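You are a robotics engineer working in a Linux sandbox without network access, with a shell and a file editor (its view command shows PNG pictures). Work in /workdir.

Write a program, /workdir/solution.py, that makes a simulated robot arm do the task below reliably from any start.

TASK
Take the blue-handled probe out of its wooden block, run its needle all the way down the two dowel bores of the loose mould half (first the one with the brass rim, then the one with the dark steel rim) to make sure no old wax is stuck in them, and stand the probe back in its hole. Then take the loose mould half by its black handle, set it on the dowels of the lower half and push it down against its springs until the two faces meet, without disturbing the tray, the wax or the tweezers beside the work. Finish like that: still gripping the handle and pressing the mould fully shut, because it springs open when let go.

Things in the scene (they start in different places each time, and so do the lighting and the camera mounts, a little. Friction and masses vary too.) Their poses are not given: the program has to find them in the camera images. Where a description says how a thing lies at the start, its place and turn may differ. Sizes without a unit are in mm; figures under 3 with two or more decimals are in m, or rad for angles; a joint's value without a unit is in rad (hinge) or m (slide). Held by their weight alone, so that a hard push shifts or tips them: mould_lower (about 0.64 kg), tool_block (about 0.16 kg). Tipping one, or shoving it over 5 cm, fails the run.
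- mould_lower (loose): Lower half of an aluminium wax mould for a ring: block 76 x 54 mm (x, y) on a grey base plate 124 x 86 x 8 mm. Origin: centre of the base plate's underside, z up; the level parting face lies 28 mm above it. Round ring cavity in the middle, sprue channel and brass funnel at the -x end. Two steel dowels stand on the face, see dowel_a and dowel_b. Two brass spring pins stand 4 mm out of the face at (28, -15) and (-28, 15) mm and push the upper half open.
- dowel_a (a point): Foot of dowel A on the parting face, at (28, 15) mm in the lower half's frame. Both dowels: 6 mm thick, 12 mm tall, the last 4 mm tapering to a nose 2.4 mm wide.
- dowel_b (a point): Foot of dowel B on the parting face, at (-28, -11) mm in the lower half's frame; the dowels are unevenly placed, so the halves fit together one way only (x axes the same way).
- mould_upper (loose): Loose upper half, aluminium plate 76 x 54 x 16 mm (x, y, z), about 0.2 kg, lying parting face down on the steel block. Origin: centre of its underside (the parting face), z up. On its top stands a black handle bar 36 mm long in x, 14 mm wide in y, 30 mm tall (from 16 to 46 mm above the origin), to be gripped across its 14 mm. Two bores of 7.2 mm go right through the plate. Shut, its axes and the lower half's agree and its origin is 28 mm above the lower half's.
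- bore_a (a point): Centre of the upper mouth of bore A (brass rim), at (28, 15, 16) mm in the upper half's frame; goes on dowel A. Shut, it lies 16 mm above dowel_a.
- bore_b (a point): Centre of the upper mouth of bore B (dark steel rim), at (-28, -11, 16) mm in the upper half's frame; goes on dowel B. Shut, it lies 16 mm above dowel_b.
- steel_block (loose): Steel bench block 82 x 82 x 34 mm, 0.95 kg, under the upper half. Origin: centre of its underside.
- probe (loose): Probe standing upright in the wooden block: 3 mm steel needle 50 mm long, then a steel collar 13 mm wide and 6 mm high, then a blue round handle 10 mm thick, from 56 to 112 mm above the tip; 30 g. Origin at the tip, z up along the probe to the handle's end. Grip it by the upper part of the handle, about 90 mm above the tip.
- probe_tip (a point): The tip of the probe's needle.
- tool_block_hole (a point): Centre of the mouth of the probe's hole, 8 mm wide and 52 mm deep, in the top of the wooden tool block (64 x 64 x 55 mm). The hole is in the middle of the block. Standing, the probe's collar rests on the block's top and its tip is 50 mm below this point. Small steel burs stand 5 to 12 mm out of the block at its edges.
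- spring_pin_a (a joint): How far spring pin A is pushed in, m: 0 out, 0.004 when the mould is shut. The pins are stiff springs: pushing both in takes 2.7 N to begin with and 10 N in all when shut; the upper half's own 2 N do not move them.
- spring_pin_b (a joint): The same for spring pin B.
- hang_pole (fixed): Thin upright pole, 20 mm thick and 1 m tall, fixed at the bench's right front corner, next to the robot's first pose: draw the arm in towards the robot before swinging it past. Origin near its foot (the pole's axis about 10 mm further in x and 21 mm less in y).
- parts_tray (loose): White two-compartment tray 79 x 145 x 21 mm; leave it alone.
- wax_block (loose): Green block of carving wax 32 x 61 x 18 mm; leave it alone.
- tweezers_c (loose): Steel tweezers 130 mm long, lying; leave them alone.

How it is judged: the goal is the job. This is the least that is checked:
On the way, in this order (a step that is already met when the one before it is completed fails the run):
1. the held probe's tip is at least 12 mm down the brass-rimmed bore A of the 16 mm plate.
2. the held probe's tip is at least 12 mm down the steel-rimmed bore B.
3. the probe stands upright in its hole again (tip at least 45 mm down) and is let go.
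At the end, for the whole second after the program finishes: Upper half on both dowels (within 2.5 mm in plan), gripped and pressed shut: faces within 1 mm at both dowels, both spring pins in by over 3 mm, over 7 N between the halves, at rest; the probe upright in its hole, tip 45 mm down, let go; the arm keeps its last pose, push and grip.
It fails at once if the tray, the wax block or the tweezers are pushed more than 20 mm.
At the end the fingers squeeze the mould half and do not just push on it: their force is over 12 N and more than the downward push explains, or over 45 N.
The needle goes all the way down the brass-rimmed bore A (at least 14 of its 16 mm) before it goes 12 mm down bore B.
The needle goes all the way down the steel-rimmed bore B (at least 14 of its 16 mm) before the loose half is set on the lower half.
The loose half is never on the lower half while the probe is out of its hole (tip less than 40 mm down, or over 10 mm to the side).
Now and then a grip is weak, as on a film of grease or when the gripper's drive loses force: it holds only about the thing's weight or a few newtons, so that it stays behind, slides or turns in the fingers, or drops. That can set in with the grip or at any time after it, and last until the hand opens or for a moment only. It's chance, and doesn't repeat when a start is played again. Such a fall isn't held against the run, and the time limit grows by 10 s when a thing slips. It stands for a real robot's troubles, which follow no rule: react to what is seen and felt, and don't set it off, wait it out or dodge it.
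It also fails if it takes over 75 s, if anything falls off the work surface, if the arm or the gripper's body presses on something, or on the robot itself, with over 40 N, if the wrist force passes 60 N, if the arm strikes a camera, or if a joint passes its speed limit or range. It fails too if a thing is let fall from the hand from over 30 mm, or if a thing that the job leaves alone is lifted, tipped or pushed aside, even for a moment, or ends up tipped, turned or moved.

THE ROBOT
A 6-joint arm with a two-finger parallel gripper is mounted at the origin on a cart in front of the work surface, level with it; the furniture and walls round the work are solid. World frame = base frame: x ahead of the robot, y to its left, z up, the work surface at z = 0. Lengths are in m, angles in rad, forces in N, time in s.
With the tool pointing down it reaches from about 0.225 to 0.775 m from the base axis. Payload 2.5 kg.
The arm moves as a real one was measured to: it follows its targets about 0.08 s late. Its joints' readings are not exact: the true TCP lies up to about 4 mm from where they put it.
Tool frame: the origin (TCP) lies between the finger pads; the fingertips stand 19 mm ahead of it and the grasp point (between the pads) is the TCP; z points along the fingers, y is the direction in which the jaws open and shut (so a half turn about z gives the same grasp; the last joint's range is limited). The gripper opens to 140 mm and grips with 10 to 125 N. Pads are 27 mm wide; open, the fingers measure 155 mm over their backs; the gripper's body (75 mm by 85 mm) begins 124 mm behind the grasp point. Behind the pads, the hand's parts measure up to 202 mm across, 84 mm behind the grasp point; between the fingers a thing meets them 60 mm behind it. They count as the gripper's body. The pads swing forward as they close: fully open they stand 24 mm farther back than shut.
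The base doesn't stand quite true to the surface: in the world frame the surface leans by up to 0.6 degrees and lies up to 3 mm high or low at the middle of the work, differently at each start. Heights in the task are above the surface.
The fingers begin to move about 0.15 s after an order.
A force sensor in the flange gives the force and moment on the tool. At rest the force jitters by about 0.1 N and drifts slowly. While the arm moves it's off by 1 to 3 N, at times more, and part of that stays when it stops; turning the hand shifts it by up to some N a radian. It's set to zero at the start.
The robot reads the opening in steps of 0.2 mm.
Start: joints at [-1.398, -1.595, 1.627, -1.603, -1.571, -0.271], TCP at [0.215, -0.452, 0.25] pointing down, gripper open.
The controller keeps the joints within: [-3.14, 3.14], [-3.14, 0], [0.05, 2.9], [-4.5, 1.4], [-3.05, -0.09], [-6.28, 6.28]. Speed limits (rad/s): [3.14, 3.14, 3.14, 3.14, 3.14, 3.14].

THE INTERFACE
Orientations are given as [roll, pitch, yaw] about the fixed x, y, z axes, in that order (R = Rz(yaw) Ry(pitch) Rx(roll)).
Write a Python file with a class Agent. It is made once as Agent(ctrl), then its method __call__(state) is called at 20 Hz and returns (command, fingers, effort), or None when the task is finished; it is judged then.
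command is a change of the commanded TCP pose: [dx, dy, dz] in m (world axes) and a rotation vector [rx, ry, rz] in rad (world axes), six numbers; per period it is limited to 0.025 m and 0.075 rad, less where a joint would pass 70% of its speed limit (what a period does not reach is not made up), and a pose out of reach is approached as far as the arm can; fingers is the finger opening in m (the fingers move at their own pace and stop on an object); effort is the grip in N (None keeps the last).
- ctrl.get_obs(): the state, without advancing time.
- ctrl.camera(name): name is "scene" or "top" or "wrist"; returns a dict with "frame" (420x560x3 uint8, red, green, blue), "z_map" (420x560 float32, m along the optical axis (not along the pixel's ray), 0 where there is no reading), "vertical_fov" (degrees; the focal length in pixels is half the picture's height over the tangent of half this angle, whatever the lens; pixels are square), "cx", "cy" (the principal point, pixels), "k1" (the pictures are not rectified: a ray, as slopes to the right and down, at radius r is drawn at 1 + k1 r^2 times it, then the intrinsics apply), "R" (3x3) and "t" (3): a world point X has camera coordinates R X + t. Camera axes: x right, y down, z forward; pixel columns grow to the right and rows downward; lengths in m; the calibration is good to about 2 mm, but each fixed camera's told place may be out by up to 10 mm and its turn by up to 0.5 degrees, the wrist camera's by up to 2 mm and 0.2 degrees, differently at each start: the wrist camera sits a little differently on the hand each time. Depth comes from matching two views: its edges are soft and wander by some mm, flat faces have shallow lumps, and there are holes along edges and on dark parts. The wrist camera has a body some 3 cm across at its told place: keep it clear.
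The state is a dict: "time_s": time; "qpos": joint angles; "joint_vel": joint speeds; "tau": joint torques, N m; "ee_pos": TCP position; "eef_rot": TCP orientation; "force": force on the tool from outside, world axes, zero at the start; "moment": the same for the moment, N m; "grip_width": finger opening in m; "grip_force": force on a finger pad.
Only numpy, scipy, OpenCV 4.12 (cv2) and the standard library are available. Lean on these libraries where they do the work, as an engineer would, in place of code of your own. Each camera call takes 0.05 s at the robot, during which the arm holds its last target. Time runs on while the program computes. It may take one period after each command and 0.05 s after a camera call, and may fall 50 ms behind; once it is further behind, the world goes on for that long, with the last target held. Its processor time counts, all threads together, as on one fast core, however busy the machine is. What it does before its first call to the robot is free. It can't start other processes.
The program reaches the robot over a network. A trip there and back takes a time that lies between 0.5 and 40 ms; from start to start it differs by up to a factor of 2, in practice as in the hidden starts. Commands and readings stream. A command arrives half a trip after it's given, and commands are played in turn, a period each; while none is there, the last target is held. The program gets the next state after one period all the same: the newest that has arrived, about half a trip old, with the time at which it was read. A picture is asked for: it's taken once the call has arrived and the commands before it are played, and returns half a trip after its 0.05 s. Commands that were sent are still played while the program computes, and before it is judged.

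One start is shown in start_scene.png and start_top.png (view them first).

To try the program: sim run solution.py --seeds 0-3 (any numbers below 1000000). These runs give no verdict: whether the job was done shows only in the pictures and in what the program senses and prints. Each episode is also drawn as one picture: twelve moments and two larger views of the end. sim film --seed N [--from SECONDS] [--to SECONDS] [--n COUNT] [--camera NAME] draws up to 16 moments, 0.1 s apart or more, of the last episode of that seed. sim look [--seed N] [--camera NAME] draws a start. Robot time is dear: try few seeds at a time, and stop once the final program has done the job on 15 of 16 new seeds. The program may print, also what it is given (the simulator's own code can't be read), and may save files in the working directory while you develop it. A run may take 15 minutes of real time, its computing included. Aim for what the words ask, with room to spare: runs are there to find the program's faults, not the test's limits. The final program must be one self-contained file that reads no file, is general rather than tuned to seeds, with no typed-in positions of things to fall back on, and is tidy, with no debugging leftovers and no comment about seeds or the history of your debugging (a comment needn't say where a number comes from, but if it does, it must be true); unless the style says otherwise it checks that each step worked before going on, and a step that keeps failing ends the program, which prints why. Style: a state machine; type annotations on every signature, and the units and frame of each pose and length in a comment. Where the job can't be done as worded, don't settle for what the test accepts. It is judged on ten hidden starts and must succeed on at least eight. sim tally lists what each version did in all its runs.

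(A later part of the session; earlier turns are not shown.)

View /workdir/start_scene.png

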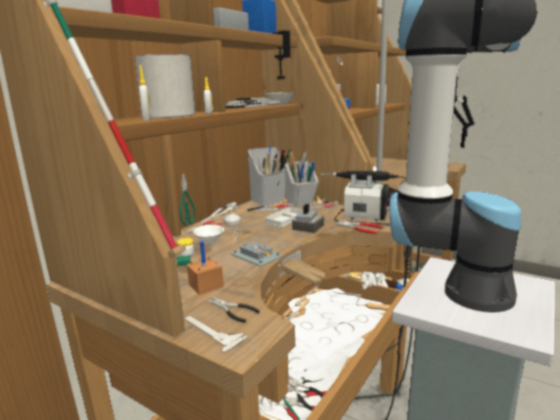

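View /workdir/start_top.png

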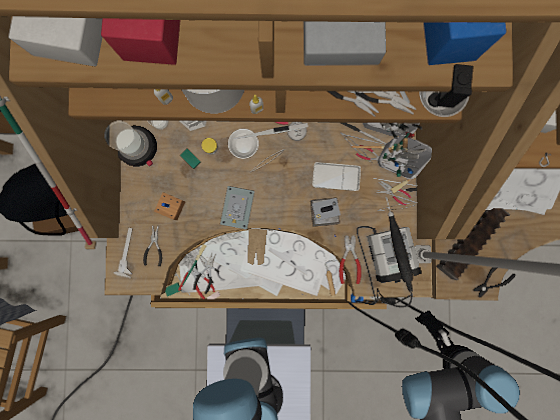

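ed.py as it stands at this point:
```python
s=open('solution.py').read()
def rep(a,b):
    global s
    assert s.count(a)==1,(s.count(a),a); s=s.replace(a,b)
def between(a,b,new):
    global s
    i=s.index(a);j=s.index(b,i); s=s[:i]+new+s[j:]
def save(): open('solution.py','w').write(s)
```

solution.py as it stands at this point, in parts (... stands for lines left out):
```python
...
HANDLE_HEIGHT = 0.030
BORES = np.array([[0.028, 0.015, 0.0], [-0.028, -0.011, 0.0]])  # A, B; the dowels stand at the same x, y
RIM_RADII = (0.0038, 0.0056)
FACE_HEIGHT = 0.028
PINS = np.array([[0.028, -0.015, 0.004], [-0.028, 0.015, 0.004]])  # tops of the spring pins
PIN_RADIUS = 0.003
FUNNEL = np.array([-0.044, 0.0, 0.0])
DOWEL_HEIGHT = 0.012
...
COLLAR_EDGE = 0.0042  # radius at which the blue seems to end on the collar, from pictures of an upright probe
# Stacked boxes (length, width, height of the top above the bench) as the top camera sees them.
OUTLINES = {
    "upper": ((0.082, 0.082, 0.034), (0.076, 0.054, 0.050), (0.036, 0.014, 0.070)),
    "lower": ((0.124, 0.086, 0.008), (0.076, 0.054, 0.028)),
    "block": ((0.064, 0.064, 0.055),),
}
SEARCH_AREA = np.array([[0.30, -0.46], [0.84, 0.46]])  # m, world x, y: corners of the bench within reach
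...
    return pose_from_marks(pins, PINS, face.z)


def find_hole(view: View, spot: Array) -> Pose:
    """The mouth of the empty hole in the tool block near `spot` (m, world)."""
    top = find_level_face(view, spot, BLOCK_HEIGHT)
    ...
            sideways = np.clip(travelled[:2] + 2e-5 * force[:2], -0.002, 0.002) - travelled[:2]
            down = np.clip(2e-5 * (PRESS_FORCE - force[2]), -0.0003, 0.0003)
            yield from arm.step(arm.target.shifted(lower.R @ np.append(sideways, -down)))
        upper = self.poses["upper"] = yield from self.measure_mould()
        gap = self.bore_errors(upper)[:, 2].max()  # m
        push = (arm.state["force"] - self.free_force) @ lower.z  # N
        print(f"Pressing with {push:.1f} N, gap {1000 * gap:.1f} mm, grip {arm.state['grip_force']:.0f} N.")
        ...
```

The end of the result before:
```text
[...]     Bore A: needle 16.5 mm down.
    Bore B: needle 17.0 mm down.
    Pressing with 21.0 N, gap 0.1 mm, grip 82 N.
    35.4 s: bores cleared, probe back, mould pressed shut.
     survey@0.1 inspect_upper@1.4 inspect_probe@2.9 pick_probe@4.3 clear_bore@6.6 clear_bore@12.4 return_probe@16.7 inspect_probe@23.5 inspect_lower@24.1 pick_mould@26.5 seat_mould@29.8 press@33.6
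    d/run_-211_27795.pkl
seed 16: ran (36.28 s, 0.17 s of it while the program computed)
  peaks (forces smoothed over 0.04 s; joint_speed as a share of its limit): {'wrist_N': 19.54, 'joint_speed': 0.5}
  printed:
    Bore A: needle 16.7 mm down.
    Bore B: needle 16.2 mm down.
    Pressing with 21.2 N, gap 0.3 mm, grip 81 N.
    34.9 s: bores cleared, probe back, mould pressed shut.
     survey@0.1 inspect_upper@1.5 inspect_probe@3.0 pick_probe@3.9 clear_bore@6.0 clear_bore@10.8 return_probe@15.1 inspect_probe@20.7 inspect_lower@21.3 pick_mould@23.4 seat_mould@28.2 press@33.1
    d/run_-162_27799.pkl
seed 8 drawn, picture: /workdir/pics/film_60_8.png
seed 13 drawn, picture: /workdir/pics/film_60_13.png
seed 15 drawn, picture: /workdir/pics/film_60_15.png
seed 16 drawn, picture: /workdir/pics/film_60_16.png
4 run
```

```bash
cd /workdir; cat > t7.py <<'E'
from solution import *
import pickle,glob,sys,os
np.set_printoptions(precision=2,suppress=True,linewidth=190)
ims=[]
for f in sorted(glob.glob('d/run*'),key=os.path.getmtime)[-int(sys.argv[1]):]:
    D=pickle.load(open(f,'rb'));t,tag,n,c=D['shots'][-1]
    if tag!='press': continue
    T=camera_pose(c)@Pose(*D['mount']).inverse();v=View(c,camera_pose(c).shifted(-D['err']*T.R[:,1]))
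    L,U=Pose(*D['poses']['lower']),Pose(*D['poses']['upper'])
    loc=v.coordinates(L);ok=v.valid&(brightness(v.rgb)>70)
    top=loc[ok&(abs(loc-[0,0,.016])<[.034,.023,.003]).all(-1)];base=loc[ok&(abs(loc+[0,0,.02])<[.058,.04,.003]).all(-1)&((abs(loc[...,1])>.032)|(abs(loc[...,0])>.053))]
    a,b=(np.linalg.lstsq(np.c_[p[:,:2],np.ones(len(p))],p[:,2],rcond=None)[0] for p in(top,base))
    pr=[s for g,s,p in D['log'] if g=='press'];z=[s for g,s,p in D['log'] if g=='seat_mould' and s['ee_pos'][2]>pr[0]['ee_pos'][2]+.012][-3:]
    dF=pr[-1]['force']-np.mean([s['force'] for s in z],0)
    print(f[6:10],'err',(L.local(U.apply(BORES-.016*UP))-BORES).ravel()*1e3,'top tilt',a[:2]*57.3,'base tilt',b[:2]*57.3,'top-base %.2f'%((a[2]-b[2])*1e3),dF@L.R)
    ims.append(cv2.resize(c['frame'][130:270,240:350,::-1],None,fx=3,fy=3,interpolation=cv2.INTER_CUBIC))
ims=(ims+[ims[0]*0]*5)[:(len(ims)+5)//6*6]
cv2.imwrite('a.png',np.vstack([np.hstack(ims[i:i+6]) for i in range(0,len(ims),6)]))
E
python3 t7.py 18
```

View /workdir/a.png

View /workdir/pics/film_60_13.png

```text
64_2 err [ 0.02  0.15 -0.05  0.03  0.15 -0.25] top tilt [ 0.28 -0.09] base tilt [-0.15 -0.08] top-base 36.09 [-1.12  0.6  21.34]
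-122 err [ 0.14 -0.07 -0.11  0.14 -0.07 -0.35] top tilt [-0.08 -0.19] base tilt [-0.11  0.05] top-base 35.95 [-0.99  0.1  21.05]
82_2 err [-0.19  0.36 -0.17 -0.19  0.36 -0.43] top tilt [ 0.47 -0.26] base tilt [-0.01  0.04] top-base 35.98 [-1.15  0.06 20.82]
-100 err [ 0.    0.11 -0.2   0.    0.11 -0.4 ] top tilt [ 0.14 -0.  ] base tilt [-0.21  0.03] top-base 36.05 [-1.1   0.6  20.75]
-131 err [ 0.18  0.23 -0.32  0.18  0.23 -0.46] top tilt [ 0.17 -0.18] base tilt [-0.19  0.06] top-base 36.09 [-0.85  0.61 20.45]
53_2 err [-0.07  0.01 -0.11 -0.07  0.   -0.32] top tilt [ 0.29 -0.16] base tilt [-0.02 -0.03] top-base 36.01 [-0.68  1.25 20.76]
-205 err [ 0.11 -0.01 -0.16  0.11 -0.02 -0.26] top tilt [0.12 0.15] base tilt [-0.14  0.15] top-base 36.08 [-0.65  0.89 20.8 ]
-122 err [ 0.39 -0.07 -0.29  0.39 -0.07 -0.45] top tilt [ 0.2  -0.15] base tilt [-0.22  0.01] top-base 36.10 [-1.01  0.62 20.76]
-152 err [ 0.07  0.18 -0.23  0.07  0.2  -0.39] top tilt [ 0.09 -0.02] base tilt [-0.22  0.09] top-base 36.11 [-0.27  1.56 22.57]
-80_ err [-0.25 -0.19 -0.16 -0.34  0.02 -0.42] top tilt [ 0.14 -0.11] base tilt [-0.26  0.11] top-base 36.01 [-1.15 -0.1  23.11]
90_2 err [ 0.23  0.07 -0.03  0.23  0.07 -0.22] top tilt [ 0.44 -0.26] base tilt [-0.06  0.03] top-base 36.11 [-0.89  0.34 21.  ]
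-211 err [ 0.03  0.04  0.07  0.04  0.03 -0.15] top tilt [0.23 0.06] base tilt [-0.15  0.03] top-base 36.05 [-1.22  0.41 21.31]
-162 err [ 0.29 -0.09  0.25  0.3  -0.09  0.05] top tilt [ 0.25 -0.08] base tilt [-0.11  0.05] top-base 36.22 [-1.18  1.1  21.15]
78_2 err [0.12 0.04 0.44 0.12 0.03 0.18] top tilt [-0.    0.05] base tilt [0.22 0.  ] top-base 36.05 [-1.39 -0.02 21.  ]
```

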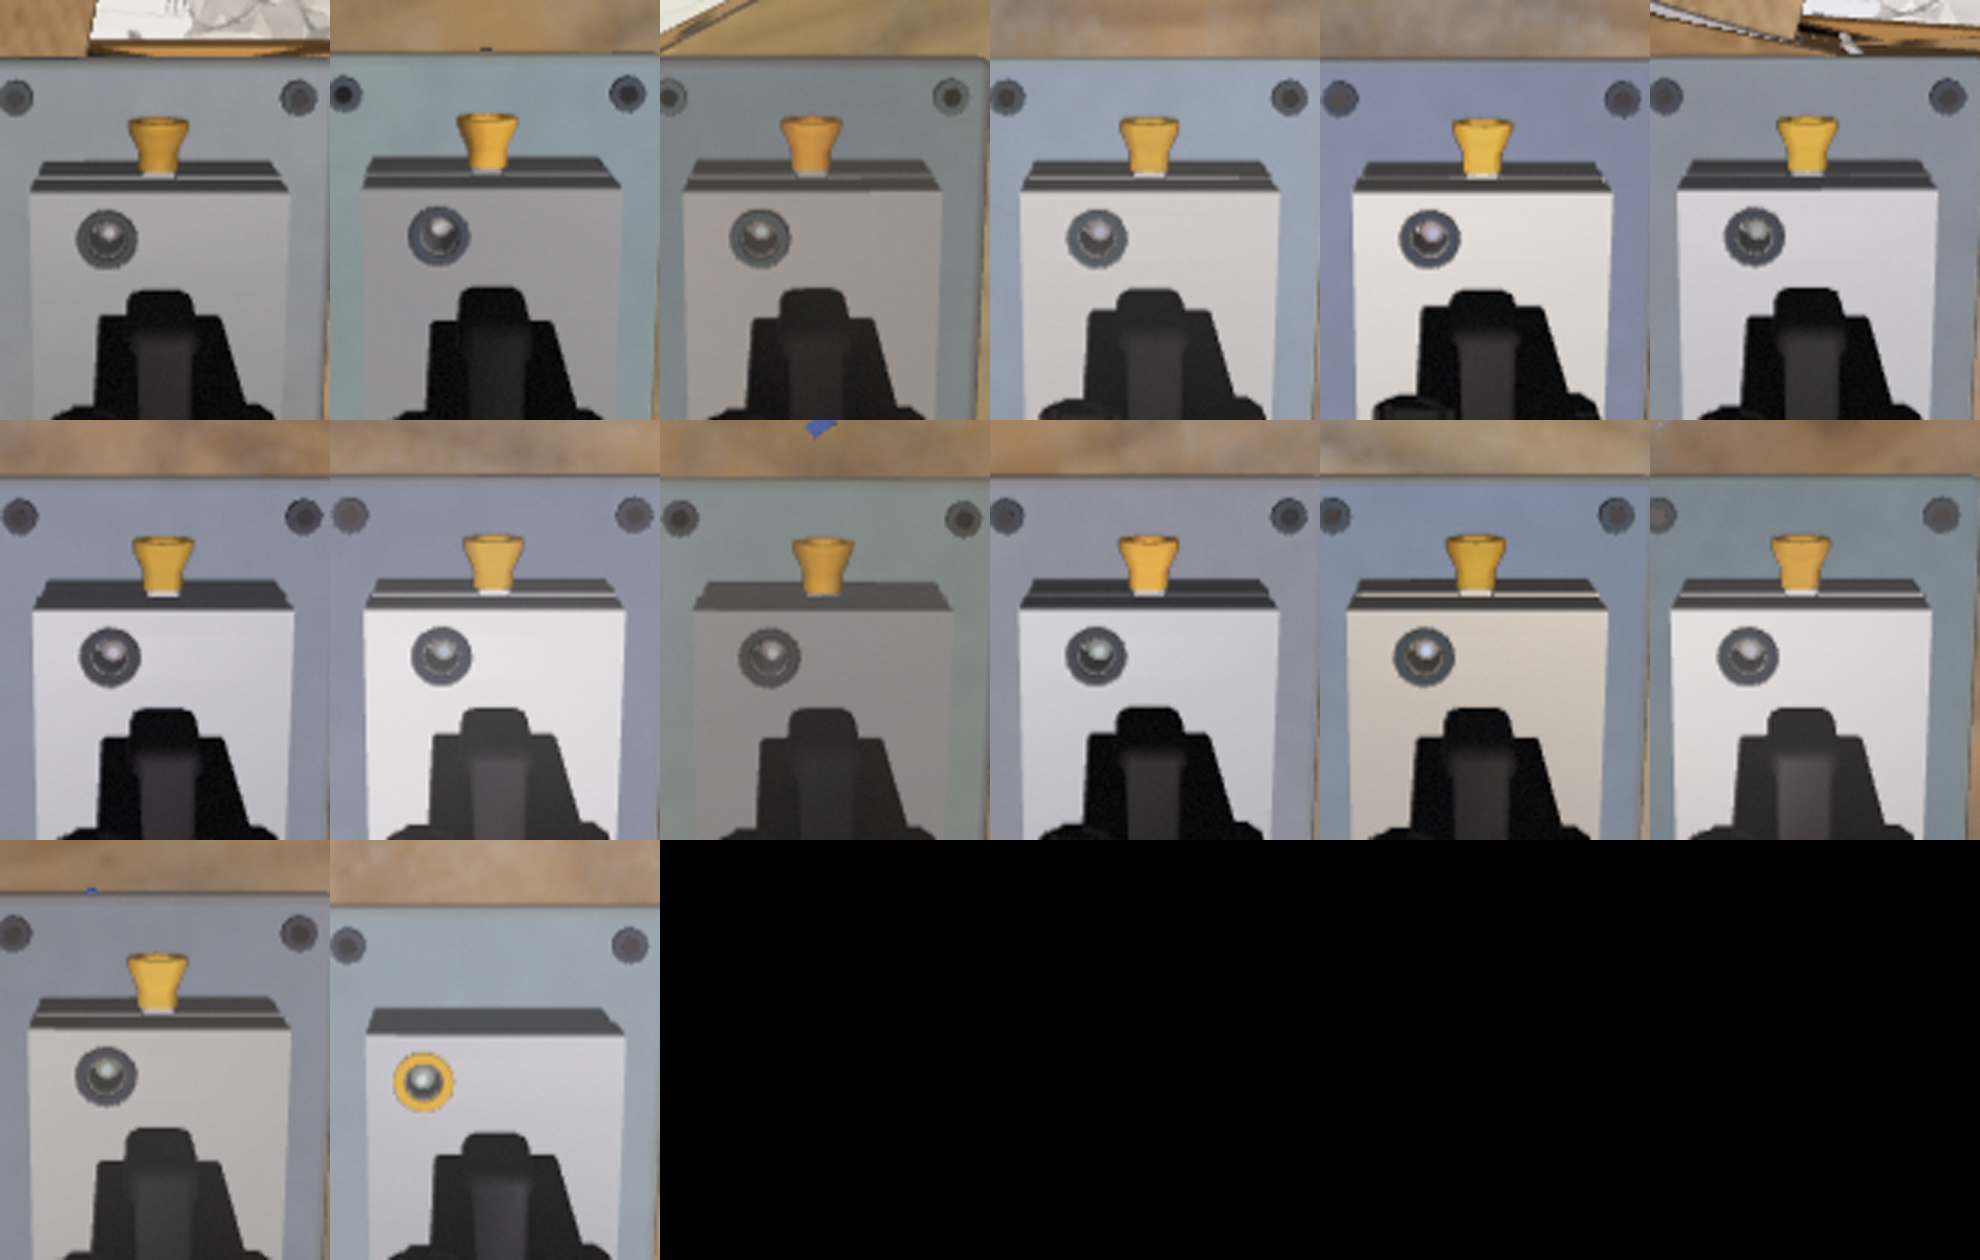

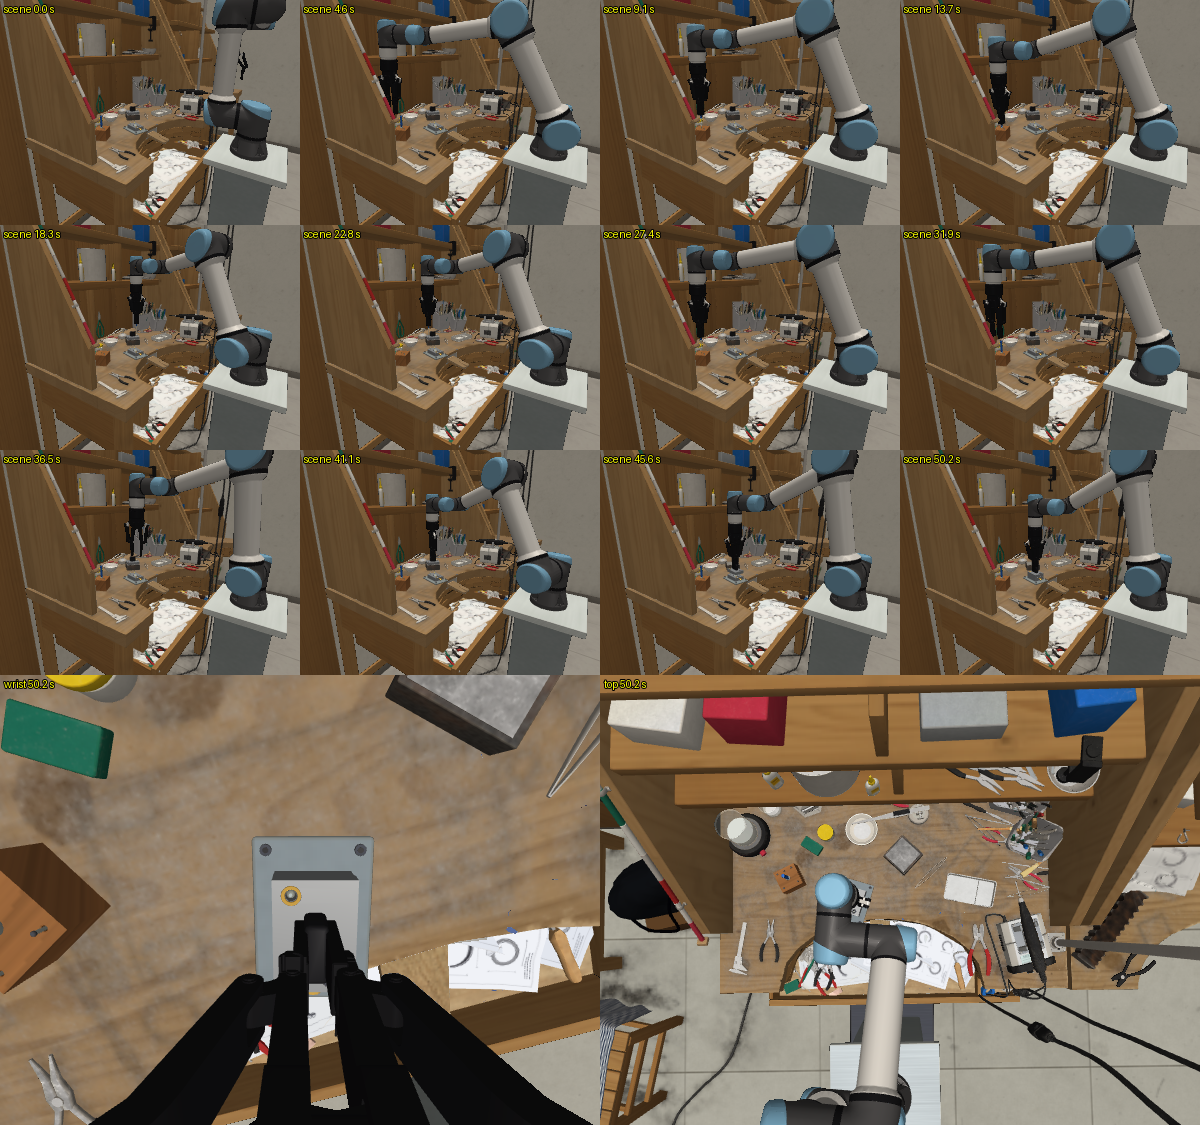

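```bash
cd /workdir; python3 - <<'E'
from ed import *
rep("FACE_HEIGHT = 0.028\n","FACE_HEIGHT = 0.028\nBASE_SIZE, BASE_THICKNESS = np.array([0.124, 0.086]), 0.008\n")
rep('"lower": ((0.124, 0.086, 0.008), (0.076, 0.054, 0.028)),','"lower": ((*BASE_SIZE, BASE_THICKNESS), (*PLATE_SIZE, FACE_HEIGHT)),')
rep("(0.076, 0.054, 0.050)","(*PLATE_SIZE, 0.050)")
rep("((0.064, 0.064, 0.055),)","((0.064, 0.064, BLOCK_HEIGHT),)")
rep("def find_hole(",'''def level_on_base(view: View, lower: Pose) -> Pose:
    """`lower` with its height taken afresh from the base plate, which stays in view round the upper half."""
    local = view.coordinates(lower.at((BASE_THICKNESS - FACE_HEIGHT) * UP))[view.valid]
    base = local[(abs(local) < [*(BASE_SIZE / 2 - 0.003), 0.003]).all(1), 2]
    if len(base) < 300:
        raise NotSeen("the base plate is hidden")
    return lower.at(np.median(base) * UP)


def find_hole(''')
rep('''        upper = self.poses["upper"] = yield from self.measure_mould()
        gap =''','''        view, tool = yield from arm.look()
        self.held = find_held_upper(view, tool, self.held)
        upper = self.poses["upper"] = tool @ self.held
        self.poses["lower"] = level_on_base(view, lower)
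        gap =''')
save()
E
awk 'length>120{print FILENAME":"FNR": "length}' solution.py; sed -n '1,100p' solution.py; sed -n '/^# -* the arm/,$p' solution.py | head -c 22000
```

```bash
cd /workdir; sed -n '/def raise_probe/,$p' solution.py
```

```text
solution.py:494: 123
solution.py:869: 122
solution.py:937: 123
"""Clear the dowel bores of a mould half with a probe, put the probe back, and press the mould shut.

Units: m, rad, N, s. Poses and points are in the world (robot base) frame unless a comment says otherwise.
Frames of the things:
  probe  origin at the tip, z along it to the handle's end (the cap)
  upper  origin at the centre of the plate's TOP face, axes as in the task
  lower  origin at the centre of the parting face, axes as in the task
  hole   origin at the mouth of the tool block's hole, z up

The top camera finds the things roughly. The wrist camera then measures both a target and the thing held, with
the hand turned the same way, so that the errors of the camera's mount and of the joints' readings cancel.
"""
from __future__ import annotations

from collections import Counter
from dataclasses import dataclass
from enum import Enum, auto
from functools import lru_cache
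from typing import Any, Callable, Generator, Optional

import cv2
import numpy as np
from scipy.spatial.transform import Rotation
from scipy.stats import theilslopes

cv2.setNumThreads(1)

Array = np.ndarray
Command = tuple[Array, float, float]  # TCP step (m, rad; world axes), finger opening (m), grip (N)
Motion = Generator[Command, None, Any]  # yields one command per period

PERIOD = 0.05  # s
UP = np.array([0.0, 0.0, 1.0])
TO_ROBOT = np.array([-1.0, 0.0, 0.0])
PROBE_SIDE = np.array([0.0, -1.0, 0.0])  # tool x in the probe work: the hand's narrow side faces the left wall

# The things: m, each in its own frame.
PLATE_SIZE = np.array([0.076, 0.054])
PLATE_THICKNESS = 0.016
HANDLE_HEIGHT = 0.030
BORES = np.array([[0.028, 0.015, 0.0], [-0.028, -0.011, 0.0]])  # A, B; the dowels stand at the same x, y
RIM_RADII = (0.0038, 0.0056)
FACE_HEIGHT = 0.028
BASE_SIZE, BASE_THICKNESS = np.array([0.124, 0.086]), 0.008
PINS = np.array([[0.028, -0.015, 0.004], [-0.028, 0.015, 0.004]])  # tops of the spring pins
PIN_RADIUS = 0.003
FUNNEL = np.array([-0.044, 0.0, 0.0])
DOWEL_HEIGHT = 0.012
BLOCK_HEIGHT = 0.055
HOLE_RADIUS = 0.004
PROBE_LENGTH = 0.112
NEEDLE_LENGTH = 0.050
PROBE_HANDLE_LENGTH = 0.056
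PROBE_RADIUS, NEEDLE_RADIUS = 0.005, 0.0015
COLLAR_EDGE = 0.0042  # radius at which the blue seems to end on the collar, from pictures of an upright probe
# Stacked boxes (length, width, height of the top above the bench) as the top camera sees them.
OUTLINES = {
    "upper": ((0.082, 0.082, 0.034), (*PLATE_SIZE, 0.050), (0.036, 0.014, 0.070)),
    "lower": ((*BASE_SIZE, BASE_THICKNESS), (*PLATE_SIZE, FACE_HEIGHT)),
    "block": ((0.064, 0.064, BLOCK_HEIGHT),),
}
SEARCH_AREA = np.array([[0.30, -0.46], [0.84, 0.46]])  # m, world x, y: corners of the bench within reach

# The hand.
OPEN, AJAR, NARROW = 0.140, 0.040, 0.024  # m, finger openings
FINGERTIP, PAD_HALF_WIDTH = 0.019, 0.0135  # m, tool z and x
EMPTY_WIDTH = 0.004  # m, below this opening the fingers hold nothing
PROBE_EFFORT, FINGERTIP_EFFORT, MOULD_EFFORT = 40.0, 25.0, 80.0  # N
PROBE_GRIP = 0.090  # m, TCP above the probe's tip
MOULD_GRIP = 0.024  # m, TCP above the plate's top
PRESS_FORCE = 22.0  # N
RESCUE_LEAN = np.radians(26)  # of the hand, when it picks up a lying probe
RETRY_OFFSETS = (0.0, 0.002, -0.002, 0.004, -0.004)  # m, along the camera's line of sight, by number of misses

# Free moves.
SPEED, ACCELERATION = 0.35, 1.5  # m/s, m/s^2
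CARRY_SPEED, CARRY_ACCELERATION = 0.20, 0.8  # the same with a thing in the hand
TURN_SPEED, TURN_ACCELERATION = 1.35, 4.0  # rad/s, rad/s^2
PARK = np.array([0.35, -0.15, 0.25])  # m, TCP drawn in: clear of the pole and out of the top camera's view
LOW, HIGH, PROBE_CARRY = 0.120, 0.160, 0.195  # m, TCP heights: over the mould, over the probe, holding the probe
TCP_LIMITS = np.array([0.690, 0.385])  # m, world x, y: keep the wrist off the shelves and the left wall
SHELF_LIMIT = 0.703  # m, world x: the farthest the hand's axis may be as it passes the lower shelf
SHELF_UNDERSIDE = 0.335  # m, world z
MAX_LEAN = np.radians(7)  # away from the shelf: the needle still passes through a bore
CAMERA_OVERHANG = 0.05  # m, how much farther than the wrist the camera sticks out
TURN_LIMITS = TCP_LIMITS - CAMERA_OVERHANG  # m, world x, y: within these the hand can turn all the way round
WRIST_LIMIT = 5.7  # rad, of the last joint
MAX_FAILURES = 4  # of any one state


# ---------------------------------------------------------------- geometry

@dataclass
class Pose:
    """A frame in its parent frame: origin p (m) and axes R (columns)."""

    p: Array
    R: Array

    @property
# ---------------------------------------------------------------- the arm

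class Dropped(Exception):
    """The fingers have closed on nothing."""


class Arm:
    """Motions of the arm and fingers, as generators of commands, and the wrist camera."""

    def __init__(self, ctrl: Any) -> None:
        self.ctrl = ctrl
        self.state = ctrl.get_obs()
        self.target = self.measured()  # commanded TCP pose
        self.mount = self.target.inverse() @ camera_pose(ctrl.camera("wrist"))  # told camera pose, tool frame
        self.camera_error = 0.0  # m, tool y: how far beside its true place the camera is told to be
        self.opening, self.effort = OPEN, PROBE_EFFORT  # m, N
        self.holding = False
        self.idle = 0  # periods since the target last moved

    def measured(self) -> Pose:
        return Pose(np.array(self.state["ee_pos"]), Rotation.from_euler("xyz", self.state["eef_rot"]).as_matrix())

    def grip_is_firm(self) -> bool:
        return self.state["grip_width"] > EMPTY_WIDTH and self.state["grip_force"] > 0.8 * self.effort

    def step(self, pose: Pose) -> Motion:
        """Command `pose` for one period."""
        turn = Rotation.from_matrix(pose.R @ self.target.R.T).as_rotvec()
        command = np.concatenate([pose.p - self.target.p, turn])
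        self.target = pose
        self.idle = self.idle + 1 if abs(command).max() < 1e-6 else 0
        yield command, self.opening, self.effort
        if self.holding and self.state["grip_width"] < EMPTY_WIDTH:
            self.holding = False
            raise Dropped("it is no longer between the fingers")

    def wait(self, periods: int) -> Motion:
        for _ in range(periods):
            yield from self.step(self.target)

    def settle(self) -> Motion:
        """Wait until the arm has come to rest."""
        while self.idle < 3 or (self.idle < 12 and abs(self.state["joint_vel"]).max() > 0.008):
            yield from self.wait(1)

    def move(self, goal: Pose) -> Motion:
        """Go straight to `goal` (TCP) with a trapezoidal speed profile."""
        start = self.target
        shift, turn = goal.p - start.p, Rotation.from_matrix(goal.R @ start.R.T).as_rotvec()
        if np.linalg.norm(turn) > 0.5 and abs(self.state["qpos"][5] + turn @ start.z) > WRIST_LIMIT:
            turn -= 2 * np.pi * unit(turn)  # the long way round
        length, angle = np.linalg.norm(shift), np.linalg.norm(turn)
        speed, acceleration = (CARRY_SPEED, CARRY_ACCELERATION) if self.holding else (SPEED, ACCELERATION)
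        ramp_squared = max(length / acceleration, angle / TURN_ACCELERATION, PERIOD**2)  # s^2, with no speed limit
        cruise = max(length / speed, angle / TURN_SPEED, np.sqrt(ramp_squared))  # s, the whole way at top speed
        ramp = ramp_squared / cruise  # s
        times = np.arange(PERIOD / 2, cruise + ramp, PERIOD)
        speeds = np.minimum(np.minimum(times, cruise + ramp - times), ramp)
        for share in np.cumsum(speeds) / speeds.sum():
            yield from self.step(Pose(start.p + share * shift,
                                      Rotation.from_rotvec(share * turn).as_matrix() @ start.R))

    def travel(self, goal: Pose, height: float) -> Motion:
        """Go to `goal` (TCP), crossing the bench with the TCP no lower than `height` (m)."""
        if self.target.p[2] < height - 0.005:
            yield from self.move(Pose(at_height(self.target.p, height), self.target.R))
        if goal.p[2] < height:
            yield from self.move(Pose(at_height(goal.p, height), goal.R))
        yield from self.move(goal)
        yield from self.settle()
        reached = self.measured()
        if np.linalg.norm(reached.p - goal.p) > 0.001 or abs(reached.R - goal.R).max() > 0.005:
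            self.target = reached  # the controller's speed limit has cut some steps short
            yield from self.move(goal)

    def rest_force(self) -> Motion:
        """The force reading (N, world) with the arm at rest."""
        yield from self.settle()
        readings = []
        for _ in range(3):
            yield from self.wait(1)
            readings.append(self.state["force"])
        return np.mean(readings, axis=0)

    def feel(self, direction: Array, distance: float, speed: float, zero: Array, limit: float) -> Motion:
        """Go `distance` (m) along `direction` at `speed` (m/s); stop and return True if resisted by `limit` (N)."""
        steps = max(int(np.ceil(distance / speed / PERIOD)), 0)
        for _ in range(steps):
            if (zero - self.state["force"]) @ direction > limit:
                yield from self.wait(3)
                if (zero - self.state["force"]) @ direction > limit:
                    return True
            yield from self.step(self.target.shifted(direction * distance / steps))
        return False

    def grip(self, effort: float) -> Motion:
        """Close the fingers with `effort` (N); return whether they hold something firmly."""
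        self.opening, self.effort = 0.0, effort
        yield from self.wait(11)
        self.holding = self.grip_is_firm()
        return self.holding

    def release(self, opening: float) -> Motion:
        """Set the fingers to `opening` (m) and wait for them."""
        self.holding, self.opening = False, opening
        for _ in range(20):
            if abs(self.state["grip_width"] - opening) < 0.003:
                return
            yield from self.wait(1)

    def look(self) -> Motion:
        """Come to rest and take a wrist picture; return it and the TCP pose it was taken at."""
        yield from self.settle()
        shot = self.ctrl.camera("wrist")
        told = camera_pose(shot)
        tool = told @ self.mount.inverse()
        return View(shot, told.shifted(-self.camera_error * tool.R[:, 1])), tool


# ---------------------------------------------------------------- the task

class State(Enum):
    SURVEY = auto()
    INSPECT_UPPER = auto()
    INSPECT_PROBE = auto()
    PICK_PROBE = auto()
    CLEAR_BORE = auto()
    RETURN_PROBE = auto()
    SEEK_PROBE = auto()
    RAISE_PROBE = auto()
    INSPECT_LOWER = auto()
    PICK_MOULD = auto()
    SEAT_MOULD = auto()
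    PRESS = auto()
    DONE = auto()


class StepFailed(Exception):
    """A step's check failed; the task goes on from the state `resume`."""

    def __init__(self, reason: str, resume: State) -> None:
        super().__init__(reason)
        self.resume = resume


def room_to_lean(tcp: Array, towards: Array) -> bool:
    """Whether the wrist clears the furniture with the hand at `tcp` (m, world), leaning by RESCUE_LEAN `towards`."""
    wrist_distance = 0.36  # m, from the TCP back to the end of the wrist
    return bool(((tcp + wrist_distance * np.sin(RESCUE_LEAN) * towards)[:2] < TCP_LIMITS).all())


def leaning_from_shelf(pose: Pose, pivot_depth: float) -> Pose:
    """`pose` (z up) tipped about a point `pivot_depth` (m) below it, just so far that a hand on its z axis has room."""
    pivot = pose.apply(-pivot_depth * UP)
    lean = np.clip((pivot[0] - SHELF_LIMIT) / (SHELF_UNDERSIDE - pivot[2]), 0.0, MAX_LEAN)  # rad
    return Pose(pivot, Rotation.from_euler("y", -lean).as_matrix() @ pose.R).at(pivot_depth * UP)


class Agent:
    """The state machine. Each state is a generator of commands that returns the next state."""

    def __init__(self, ctrl: Any) -> None:
        self.ctrl = ctrl
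        self.arm = Arm(ctrl)
        self.state = State.SURVEY
        self.failures: Counter[State] = Counter()
        self.poses: dict[str, Pose] = {}  # latest pose (m, world) of "upper", "lower", "block" (hole), "probe"
        self.held = Pose(np.zeros(3), np.eye(3))  # pose (m, tool frame) of the thing in the fingers
        self.crosswise = False  # the probe was picked up lying, and is held across the fingers
        self.upper_known = False  # measured closely enough for the needle
        self.misses = 0  # insertions of the needle that failed in a row
        self.bores_cleared = 0
        self.probe_done = False
        self.camera_side = TO_ROBOT  # tool x (world) when the mould is set down
        self.free_force = np.zeros(3)  # N, world: the reading just before the halves touch
        self.program = self.run()

    def __call__(self, state: dict[str, Any]) -> Optional[Command]:
        self.arm.state = state
        return next(self.program, None)

    def run(self) -> Motion:
        while self.state is not State.DONE:
            try:
                self.state = yield from getattr(self, self.state.name.lower())()
            except (StepFailed, NotSeen, Dropped) as trouble:
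                self.failures[self.state] += 1
                print(f"{self.arm.state['time_s']:.1f} s, {self.state.name}: {trouble}")
                if self.failures[self.state] > MAX_FAILURES:
                    print(f"Giving up: {self.state.name} keeps failing.")
                    return
                self.state = self.resume_after(trouble)
        print(f"{self.arm.state['time_s']:.1f} s: bores cleared, probe back, mould pressed shut.")

    def resume_after(self, trouble: Exception) -> State:
        if isinstance(trouble, StepFailed):
            return trouble.resume
        if isinstance(trouble, Dropped):
            self.poses["upper" if self.probe_done else "probe"] = self.arm.measured() @ self.held
            return State.PICK_MOULD if self.probe_done else State.SEEK_PROBE
        return State.SEEK_PROBE if self.state is State.INSPECT_PROBE else self.state

    def over(self, name: str, height: float, camera_side: Array, stand_off: float) -> Pose:
        """The hand pointing down, `height` (m) up and `stand_off` (m) beyond a thing, for the camera to see it."""
        sidestep = (0.0, 0.02, -0.02)[self.failures[self.state] % 3]  # m: a fresh viewpoint after a failure
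        position = self.poses[name].p - stand_off * camera_side + sidestep * np.cross(UP, camera_side)
        limits = TCP_LIMITS - CAMERA_OVERHANG * np.maximum(camera_side[:2], 0)
        return Pose(at_height(np.minimum(position[:2], limits), height), axes(-UP, camera_side))

    def carry(self, goal: Pose) -> Pose:
        """The TCP pose that puts the held thing at `goal`."""
        return goal @ self.held.inverse()

    def grip_firmly(self, effort: float, resume: State) -> Motion:
        """Grip with `effort` (N), opening and gripping once more if the pads' force falls short."""
        opening = self.arm.opening  # m
        for _ in range(2):
            if (yield from self.arm.grip(effort)):
                return
            print(f"Weak grip ({self.arm.state['grip_force']:.0f} N of {effort:.0f} N): letting go.")
            yield from self.arm.release(opening)
        raise StepFailed("no firm grip", resume)

    # ------------------------------------------------------------ probe

    def survey(self) -> Motion:
        shot = self.ctrl.camera("top")
        self.poses = survey(View(shot, camera_pose(shot)))
        self.poses["probe"] = self.poses["block"]
        yield from self.arm.move(Pose(PARK, axes(-UP, PROBE_SIDE)))
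        return State.INSPECT_UPPER

    def inspect_upper(self) -> Motion:
        arm = self.arm
        height = PROBE_CARRY if arm.holding else HIGH
        yield from arm.travel(self.over("upper", height, PROBE_SIDE, 0.07), height)
        if arm.opening == OPEN:
            arm.camera_error += finger_offset(*(yield from arm.look()))
        view, _ = yield from arm.look()
        self.poses["upper"], self.upper_known = find_upper(view, self.poses["upper"].p), True
        return State.CLEAR_BORE if arm.holding else State.INSPECT_PROBE

    def inspect_probe(self) -> Motion:
        """See that the probe stands in its hole: before it is taken, and after it has been put back."""
        arm = self.arm
        arm.opening = AJAR
        yield from arm.travel(self.over("block", HIGH, PROBE_SIDE, 0.03), HIGH)
        view, _ = yield from arm.look()
        self.poses["probe"] = find_standing_probe(view, self.poses["block"].p)
        self.poses["block"] = self.poses["probe"].at(NEEDLE_LENGTH * UP)
        self.probe_done = self.bores_cleared == len(BORES)
        return State.INSPECT_LOWER if self.probe_done else State.PICK_PROBE

    def pick_probe(self) -> Motion:
        arm, probe = self.arm, self.poses["probe"]
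        grasp = Pose(probe.apply(PROBE_GRIP * UP), axes(-probe.z, PROBE_SIDE))
        yield from arm.move(grasp.shifted(0.05 * probe.z))
        yield from arm.move(grasp)
        yield from self.grip_firmly(PROBE_EFFORT, State.SEEK_PROBE)
        self.held, self.crosswise = grasp.inverse() @ Pose(probe.p, axes(probe.z, PROBE_SIDE)), False
        yield from arm.move(grasp.shifted((PROBE_CARRY - grasp.p[2]) * probe.z))
        yield from self.measure_probe()
        if not arm.grip_is_firm():
            raise StepFailed("the grip on the probe has weakened", State.RETURN_PROBE)
        self.check_probe_grip()
        return State.CLEAR_BORE if self.bores_cleared < len(BORES) else State.RETURN_PROBE

    def measure_probe(self) -> Motion:
        """Update the probe's pose in the hand; return its pose in the world."""
        view, tool = yield from self.arm.look()
        self.held = (find_crosswise_probe if self.crosswise else find_hanging_probe)(view, tool)
        return tool @ self.held

    def check_probe_grip(self) -> None:
        """A probe that is sliding out of the fingers, or has swung, goes back to its hole to be gripped anew."""
        slide = self.held.p[2] - PROBE_GRIP  # m
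        if not -0.015 < slide < 0.006 or angle_between(self.held.z, -UP) > np.radians(5):
            raise StepFailed("the probe has slipped in the fingers", State.RETURN_PROBE)

    def needle_over(self, mouth: Pose, height: float) -> Pose:
        """The TCP pose with the needle upright and its tip `height` (m) above `mouth`."""
        side = -unit(at_height(mouth.p, 0.0)) if self.crosswise else PROBE_SIDE
        tip = mouth.apply(height * UP) + RETRY_OFFSETS[self.misses % len(RETRY_OFFSETS)] * side
        return self.carry(Pose(tip, axes(mouth.z, side)))

    def insert_needle(self, mouth: Pose, depth: float) -> Motion:
        """Lower the needle into `mouth` until it stops, about `depth` (m) down; return the tip (m, mouth frame)."""
        arm = self.arm
        hover, entry, landing = 0.006, 0.003, 0.003  # m: above the mouth, below it, before and past the bottom
        yield from arm.move(self.needle_over(mouth, hover))
        yield from self.measure_probe()
        yield from arm.move(self.needle_over(mouth, hover))
        zero = yield from arm.rest_force()
        for distance, speed, limit in ((hover + entry, 0.013, 3.0), (depth - entry - landing, 0.035, 5.0),
                                       (2 * landing, 0.008, 2.0)):  # m, m/s, N
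            if (yield from arm.feel(-mouth.z, distance, speed, zero, limit)):
                break
        if self.crosswise:  # the needle is out of sight now
            return mouth.local(arm.measured().apply(self.held.p))
        return mouth.local((yield from self.measure_probe()).p)

    def clear_bore(self) -> Motion:
        if not self.upper_known:
            return State.INSPECT_UPPER
        arm = self.arm
        mouth = leaning_from_shelf(self.poses["upper"].at(BORES[self.bores_cleared]), PLATE_THICKNESS / 2)
        clear = HANDLE_HEIGHT + 0.020  # m, tip above the plate
        above = self.needle_over(mouth, clear)
        yield from arm.travel(above, above.p[2])
        yield from self.measure_probe()
        self.check_probe_grip()
        yield from arm.move(self.needle_over(mouth, clear))
        tip = yield from self.insert_needle(mouth, PLATE_THICKNESS)
        went_through = -tip[2] > PLATE_THICKNESS - 0.001 and np.hypot(*tip[:2]) < 0.005
        print(f"Bore {'AB'[self.bores_cleared]}: needle {-1000 * tip[2]:.1f} mm down.")
        self.bores_cleared += int(went_through)
        self.misses = 0 if went_through else self.misses + 1
        yield from arm.move(arm.target.shifted((clear - tip[2]) * mouth.z))
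        if not went_through:
            raise StepFailed("the needle stopped short of the bottom", State.INSPECT_UPPER)
        return State.CLEAR_BORE if self.bores_cleared < len(BORES) else State.RETURN_PROBE

    def return_probe(self) -> Motion:
        arm = self.arm
        clear = 0.045  # m, tip above the block
        above = self.needle_over(self.poses["block"], clear)
        yield from arm.travel(above, above.p[2] - 0.005)
        yield from self.measure_probe()
        view, _ = yield from arm.look()
        hole = self.poses["block"] = find_hole(view, self.poses["block"].p)
        yield from arm.move(self.needle_over(hole, 0.02))
        tip = yield from self.insert_needle(hole, NEEDLE_LENGTH)
        if -tip[2] < NEEDLE_LENGTH - 0.006:
            self.misses += 1
            yield from arm.move(arm.target.shifted((clear - tip[2]) * hole.z))
            raise StepFailed("the needle did not go down its hole", State.RETURN_PROBE)
        self.misses = 0
        yield from arm.release(AJAR)
        yield from arm.move(arm.target.at(-0.05 * UP))
        self.poses["probe"] = hole
        return State.INSPECT_PROBE

    def seek_probe(self) -> Motion:
        """Find a probe that has left the fingers: it stands in its hole, leans in a bore, or lies."""
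        arm = self.arm
        self.upper_known = False  # the probe may have struck it
        yield from arm.release(AJAR)
        stand_off = (0.06, 0.18, -0.04)[self.failures[State.SEEK_PROBE] % 3]  # m
        yield from arm.travel(self.over("probe", PROBE_CARRY, unit(at_height(arm.target.x, 0.0)), stand_off), PROBE_CARRY)
        view, _ = yield from arm.look()
        handle = find_blue_handle(view, self.poses["probe"].p)
        if np.percentile(handle[:, 2], 90) > 0.105:
            cap = find_cap(view, handle, Pose(np.zeros(3), np.eye(3)))
            if np.linalg.norm((cap - self.poses["block"].p)[:2]) < 0.04:
                return State.INSPECT_PROBE
            waists = self.poses["upper"].apply(BORES - PLATE_THICKNESS / 2 * UP)  # a leaning needle passes through
            axis = min((cap - waist for waist in waists), key=np.linalg.norm)
            if abs(np.linalg.norm(axis) + PLATE_THICKNESS / 2 - PROBE_LENGTH) < 0.005:
                self.poses["probe"] = Pose(cap - PROBE_LENGTH * unit(axis), axes(axis, PROBE_SIDE))
                return State.PICK_PROBE
        self.poses["probe"] = probe_from_side(view, handle)
        return State.RAISE_PROBE

    def take_lying_probe(self, lean: float) -> Motion:
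        """Lift the lying probe by its handle in the fingertips, the hand leaning over the cap by `lean` (rad)."""
        arm, probe = self.arm, self.poses["probe"]
        up = axes(probe.z, UP)[:, 0]
        approach = -np.cos(lean) * up - np.sin(lean) * probe.z
        reach = FINGERTIP * np.cos(lean) + PAD_HALF_WIDTH * np.sin(lean)  # m, TCP above the pads' lowest corner
        grasp = Pose(probe.apply(PROBE_GRIP * UP) + (reach - PROBE_RADIUS) * up, axes(approach, -probe.z))
        unleaned = Pose(at_height(np.minimum(grasp.p[:2], TURN_LIMITS), LOW), axes(-UP, -probe.z))
        arm.opening = NARROW
        yield from arm.move(unleaned.shifted((HIGH - LOW) * UP))
        yield from arm.travel(grasp.shifted(0.008 * up), LOW)
        zero = yield from arm.rest_force()
        if (yield from arm.feel(-up, 0.013, 0.012, zero, 3.0)):
            yield from arm.move(arm.measured().shifted(0.0005 * up))
        yield from self.grip_firmly(FINGERTIP_EFFORT, State.SEEK_PROBE)
        self.held, self.crosswise = arm.target.inverse() @ Pose(probe.p, axes(probe.z, up)), True
        yield from arm.travel(unleaned, LOW)

    def raise_probe(self) -> Motion:
        """Pick up the lying probe, to be stood in its hole; first turn it round if the hand has no room to lean."""
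        arm, probe = self.arm, self.poses["probe"]
        handle = probe.apply(PROBE_GRIP * UP)
        if not room_to_lean(handle, probe.z):
            yield from self.take_lying_probe(0.0)
            place = at_height(arm.target.p, handle[2] + FINGERTIP + 0.002)
            sides = [side for side in map(heading, np.radians(np.arange(0, 360, 10)))
                     if room_to_lean(place + [0.03, 0.03, 0.0], -side)]  # with 0.03 m to spare
            yield from arm.travel(Pose(place, axes(-UP, max(sides, key=lambda side: side @ arm.target.x))), LOW)
            zero = yield from arm.rest_force()
            yield from arm.feel(-UP, place[2] - FINGERTIP + 0.004, 0.015, zero, 2.0)
            yield from arm.release(NARROW)
            self.poses["probe"] = (arm.target @ self.held).at(PROBE_GRIP * UP)
            return State.SEEK_PROBE
        yield from self.take_lying_probe(RESCUE_LEAN)
        beside_block = np.minimum((self.poses["block"].p - 0.06 * TO_ROBOT)[:2], TURN_LIMITS)
        yield from arm.travel(Pose(at_height(beside_block, HIGH), axes(-UP, TO_ROBOT)), LOW)
        yield from self.measure_probe()
        return State.RETURN_PROBE

    # ------------------------------------------------------------ mould

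    def inspect_lower(self) -> Motion:
        """Measure the lower half with the hand turned as it will be when it sets the upper half down."""
        arm = self.arm
        along = unit(at_height(self.poses["lower"].x, 0.0))
        side = along if along @ self.camera_side > 0 else -along
        goal = self.over("lower", LOW, side, 0.09 if arm.holding else 0.06)
        yield from arm.travel(goal, LOW if arm.holding else HIGH)
        view, _ = yield from arm.look()
        lower = self.poses["lower"] = find_lower(view, self.poses["lower"].p)
        if arm.holding:
            return State.SEAT_MOULD
        way = np.sign(lower.x @ side)
        reach, other_reach = (max(half.apply(w * self.arm.mount.p * [1, 0, 0])[0] for half in (lower, self.poses["upper"]))
                              for w in (way, -way))  # m, world x of the camera at the farther of its two places
        turn_round = reach >
```

```text
    def raise_probe(self) -> Motion:
        """Pick up the lying probe, to be stood in its hole; first turn it round if the hand has no room to lean."""
        arm, probe = self.arm, self.poses["probe"]
        handle = probe.apply(PROBE_GRIP * UP)
        if not room_to_lean(handle, probe.z):
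            yield from self.take_lying_probe(0.0)
            place = at_height(arm.target.p, handle[2] + FINGERTIP + 0.002)
            sides = [side for side in map(heading, np.radians(np.arange(0, 360, 10)))
                     if room_to_lean(place + [0.03, 0.03, 0.0], -side)]  # with 0.03 m to spare
            yield from arm.travel(Pose(place, axes(-UP, max(sides, key=lambda side: side @ arm.target.x))), LOW)
            zero = yield from arm.rest_force()
            yield from arm.feel(-UP, place[2] - FINGERTIP + 0.004, 0.015, zero, 2.0)
            yield from arm.release(NARROW)
            self.poses["probe"] = (arm.target @ self.held).at(PROBE_GRIP * UP)
            return State.SEEK_PROBE
        yield from self.take_lying_probe(RESCUE_LEAN)
        beside_block = np.minimum((self.poses["block"].p - 0.06 * TO_ROBOT)[:2], TURN_LIMITS)
        yield from arm.travel(Pose(at_height(beside_block, HIGH), axes(-UP, TO_ROBOT)), LOW)
        yield from self.measure_probe()
        return State.RETURN_PROBE

    # ------------------------------------------------------------ mould

    def inspect_lower(self) -> Motion:
        """Measure the lower half with the hand turned as it will be when it sets the upper half down."""
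        arm = self.arm
        along = unit(at_height(self.poses["lower"].x, 0.0))
        side = along if along @ self.camera_side > 0 else -along
        goal = self.over("lower", LOW, side, 0.09 if arm.holding else 0.06)
        yield from arm.travel(goal, LOW if arm.holding else HIGH)
        view, _ = yield from arm.look()
        lower = self.poses["lower"] = find_lower(view, self.poses["lower"].p)
        if arm.holding:
            return State.SEAT_MOULD
        way = np.sign(lower.x @ side)
        reach, other_reach = (max(half.apply(w * self.arm.mount.p * [1, 0, 0])[0] for half in (lower, self.poses["upper"]))
                              for w in (way, -way))  # m, world x of the camera at the farther of its two places
        turn_round = reach > TCP_LIMITS[0] + 0.03 and other_reach < reach - 0.01
        self.camera_side = -side if turn_round else side
        return State.INSPECT_LOWER if turn_round else State.PICK_MOULD

    def mould_above(self, gap: float) -> Pose:
        """The TCP pose that holds the upper half in line with the lower, their faces `gap` (m) apart."""
        return self.carry(self.poses["lower"].at((PLATE_THICKNESS + gap) * UP))

    def bore_errors(self, upper: Pose) -> Array:
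        """Where the lower mouths of the two bores lie from their dowels' feet (m, lower frame)."""
        return self.poses["lower"].local(upper.apply(BORES - PLATE_THICKNESS * UP)) - BORES

    def measure_mould(self) -> Motion:
        """Update the upper half's pose in the hand; return its pose in the world."""
        view, tool = yield from self.arm.look()
        self.held = find_held_upper(view, tool, self.held)
        return tool @ self.held

    def pick_mould(self) -> Motion:
        arm = self.arm
        way = np.sign(self.poses["lower"].x @ self.camera_side)  # tool x along (+1) or against the mould's x
        yield from arm.release(AJAR)
        side = unit(at_height(way * self.poses["upper"].x, 0.0))
        yield from arm.travel(self.over("upper", HIGH, side, 0.06), HIGH)
        view, _ = yield from arm.look()
        upper = self.poses["upper"] = find_upper(view, self.poses["upper"].p)
        handle = leaning_from_shelf(upper.at(MOULD_GRIP * UP), 0.0)
        grasp = Pose(handle.p, axes(-handle.z, way * handle.x))
        yield from arm.move(grasp.at(-0.035 * UP))
        yield from arm.move(grasp)
        self.free_force = yield from arm.rest_force()
        yield from self.grip_firmly(MOULD_EFFORT, State.PICK_MOULD)
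        self.held = grasp.inverse() @ upper
        if (abs(self.bore_errors(upper)) < [0.003, 0.003, 0.007]).all():
            return State.PRESS
        yield from arm.move(grasp.shifted(0.008 * UP))
        yield from self.measure_mould()
        if not arm.grip_is_firm() or self.held.p[2] > MOULD_GRIP + 0.003:
            yield from arm.feel(-UP, 0.008, 0.015, self.free_force, 2.0)
            yield from arm.release(AJAR)
            raise StepFailed("the mould half did not come up with the hand", State.PICK_MOULD)
        return State.SEAT_MOULD

    def seat_mould(self) -> Motion:
        arm = self.arm
        hover = DOWEL_HEIGHT + 0.005  # m, between the faces
        above = self.mould_above(DOWEL_HEIGHT + 0.020)
        yield from arm.travel(above, above.p[2])
        for gap in (hover + 0.005, hover):
            yield from self.measure_mould()
            yield from arm.move(self.mould_above(gap))
        self.free_force = yield from arm.rest_force()
        yield from arm.feel(-self.poses["lower"].z, hover - 0.004, 0.013, self.free_force, 8.0)
        upper = yield from self.measure_mould()
        if self.bore_errors(upper)[:, 2].max() > 0.007:
            yield from arm.move(self.mould_above(hover))
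            raise StepFailed("the bores missed the dowels", State.INSPECT_LOWER)
        return State.PRESS

    def press(self) -> Motion:
        """Push down to PRESS_FORCE, giving way sideways so as not to drag the lower half along."""
        arm = self.arm
        lower, start = self.poses["lower"], arm.target
        steady = 0
        while steady < 6:
            force = (arm.state["force"] - self.free_force) @ lower.R  # N, lower frame
            travelled = lower.local(arm.target.p) - lower.local(start.p)  # m
            if travelled[2] < -0.010 or not arm.grip_is_firm():
                break
            steady = steady + 1 if force[2] > PRESS_FORCE - 2 else 0
            sideways = np.clip(travelled[:2] + 2e-5 * force[:2], -0.002, 0.002) - travelled[:2]
            down = np.clip(2e-5 * (PRESS_FORCE - force[2]), -0.0003, 0.0003)
            yield from arm.step(arm.target.shifted(lower.R @ np.append(sideways, -down)))
        view, tool = yield from arm.look()
        self.held = find_held_upper(view, tool, self.held)
        upper = self.poses["upper"] = tool @ self.held
        self.poses["lower"] = level_on_base(view, lower)
        gap = self.bore_errors(upper)[:, 2].max()  # m
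        push = (arm.state["force"] - self.free_force) @ lower.z  # N
        print(f"Pressing with {push:.1f} N, gap {1000 * gap:.1f} mm, grip {arm.state['grip_force']:.0f} N.")
        gripped = arm.grip_is_firm() and -0.003 < self.held.p[2] - MOULD_GRIP < 0.010
        if gap < 0.0008 and push > PRESS_FORCE - 6 and gripped:
            return State.DONE
        yield from arm.move(start)
        yield from arm.release(AJAR)
        raise StepFailed("the mould is not held firmly shut", State.PICK_MOULD)
```

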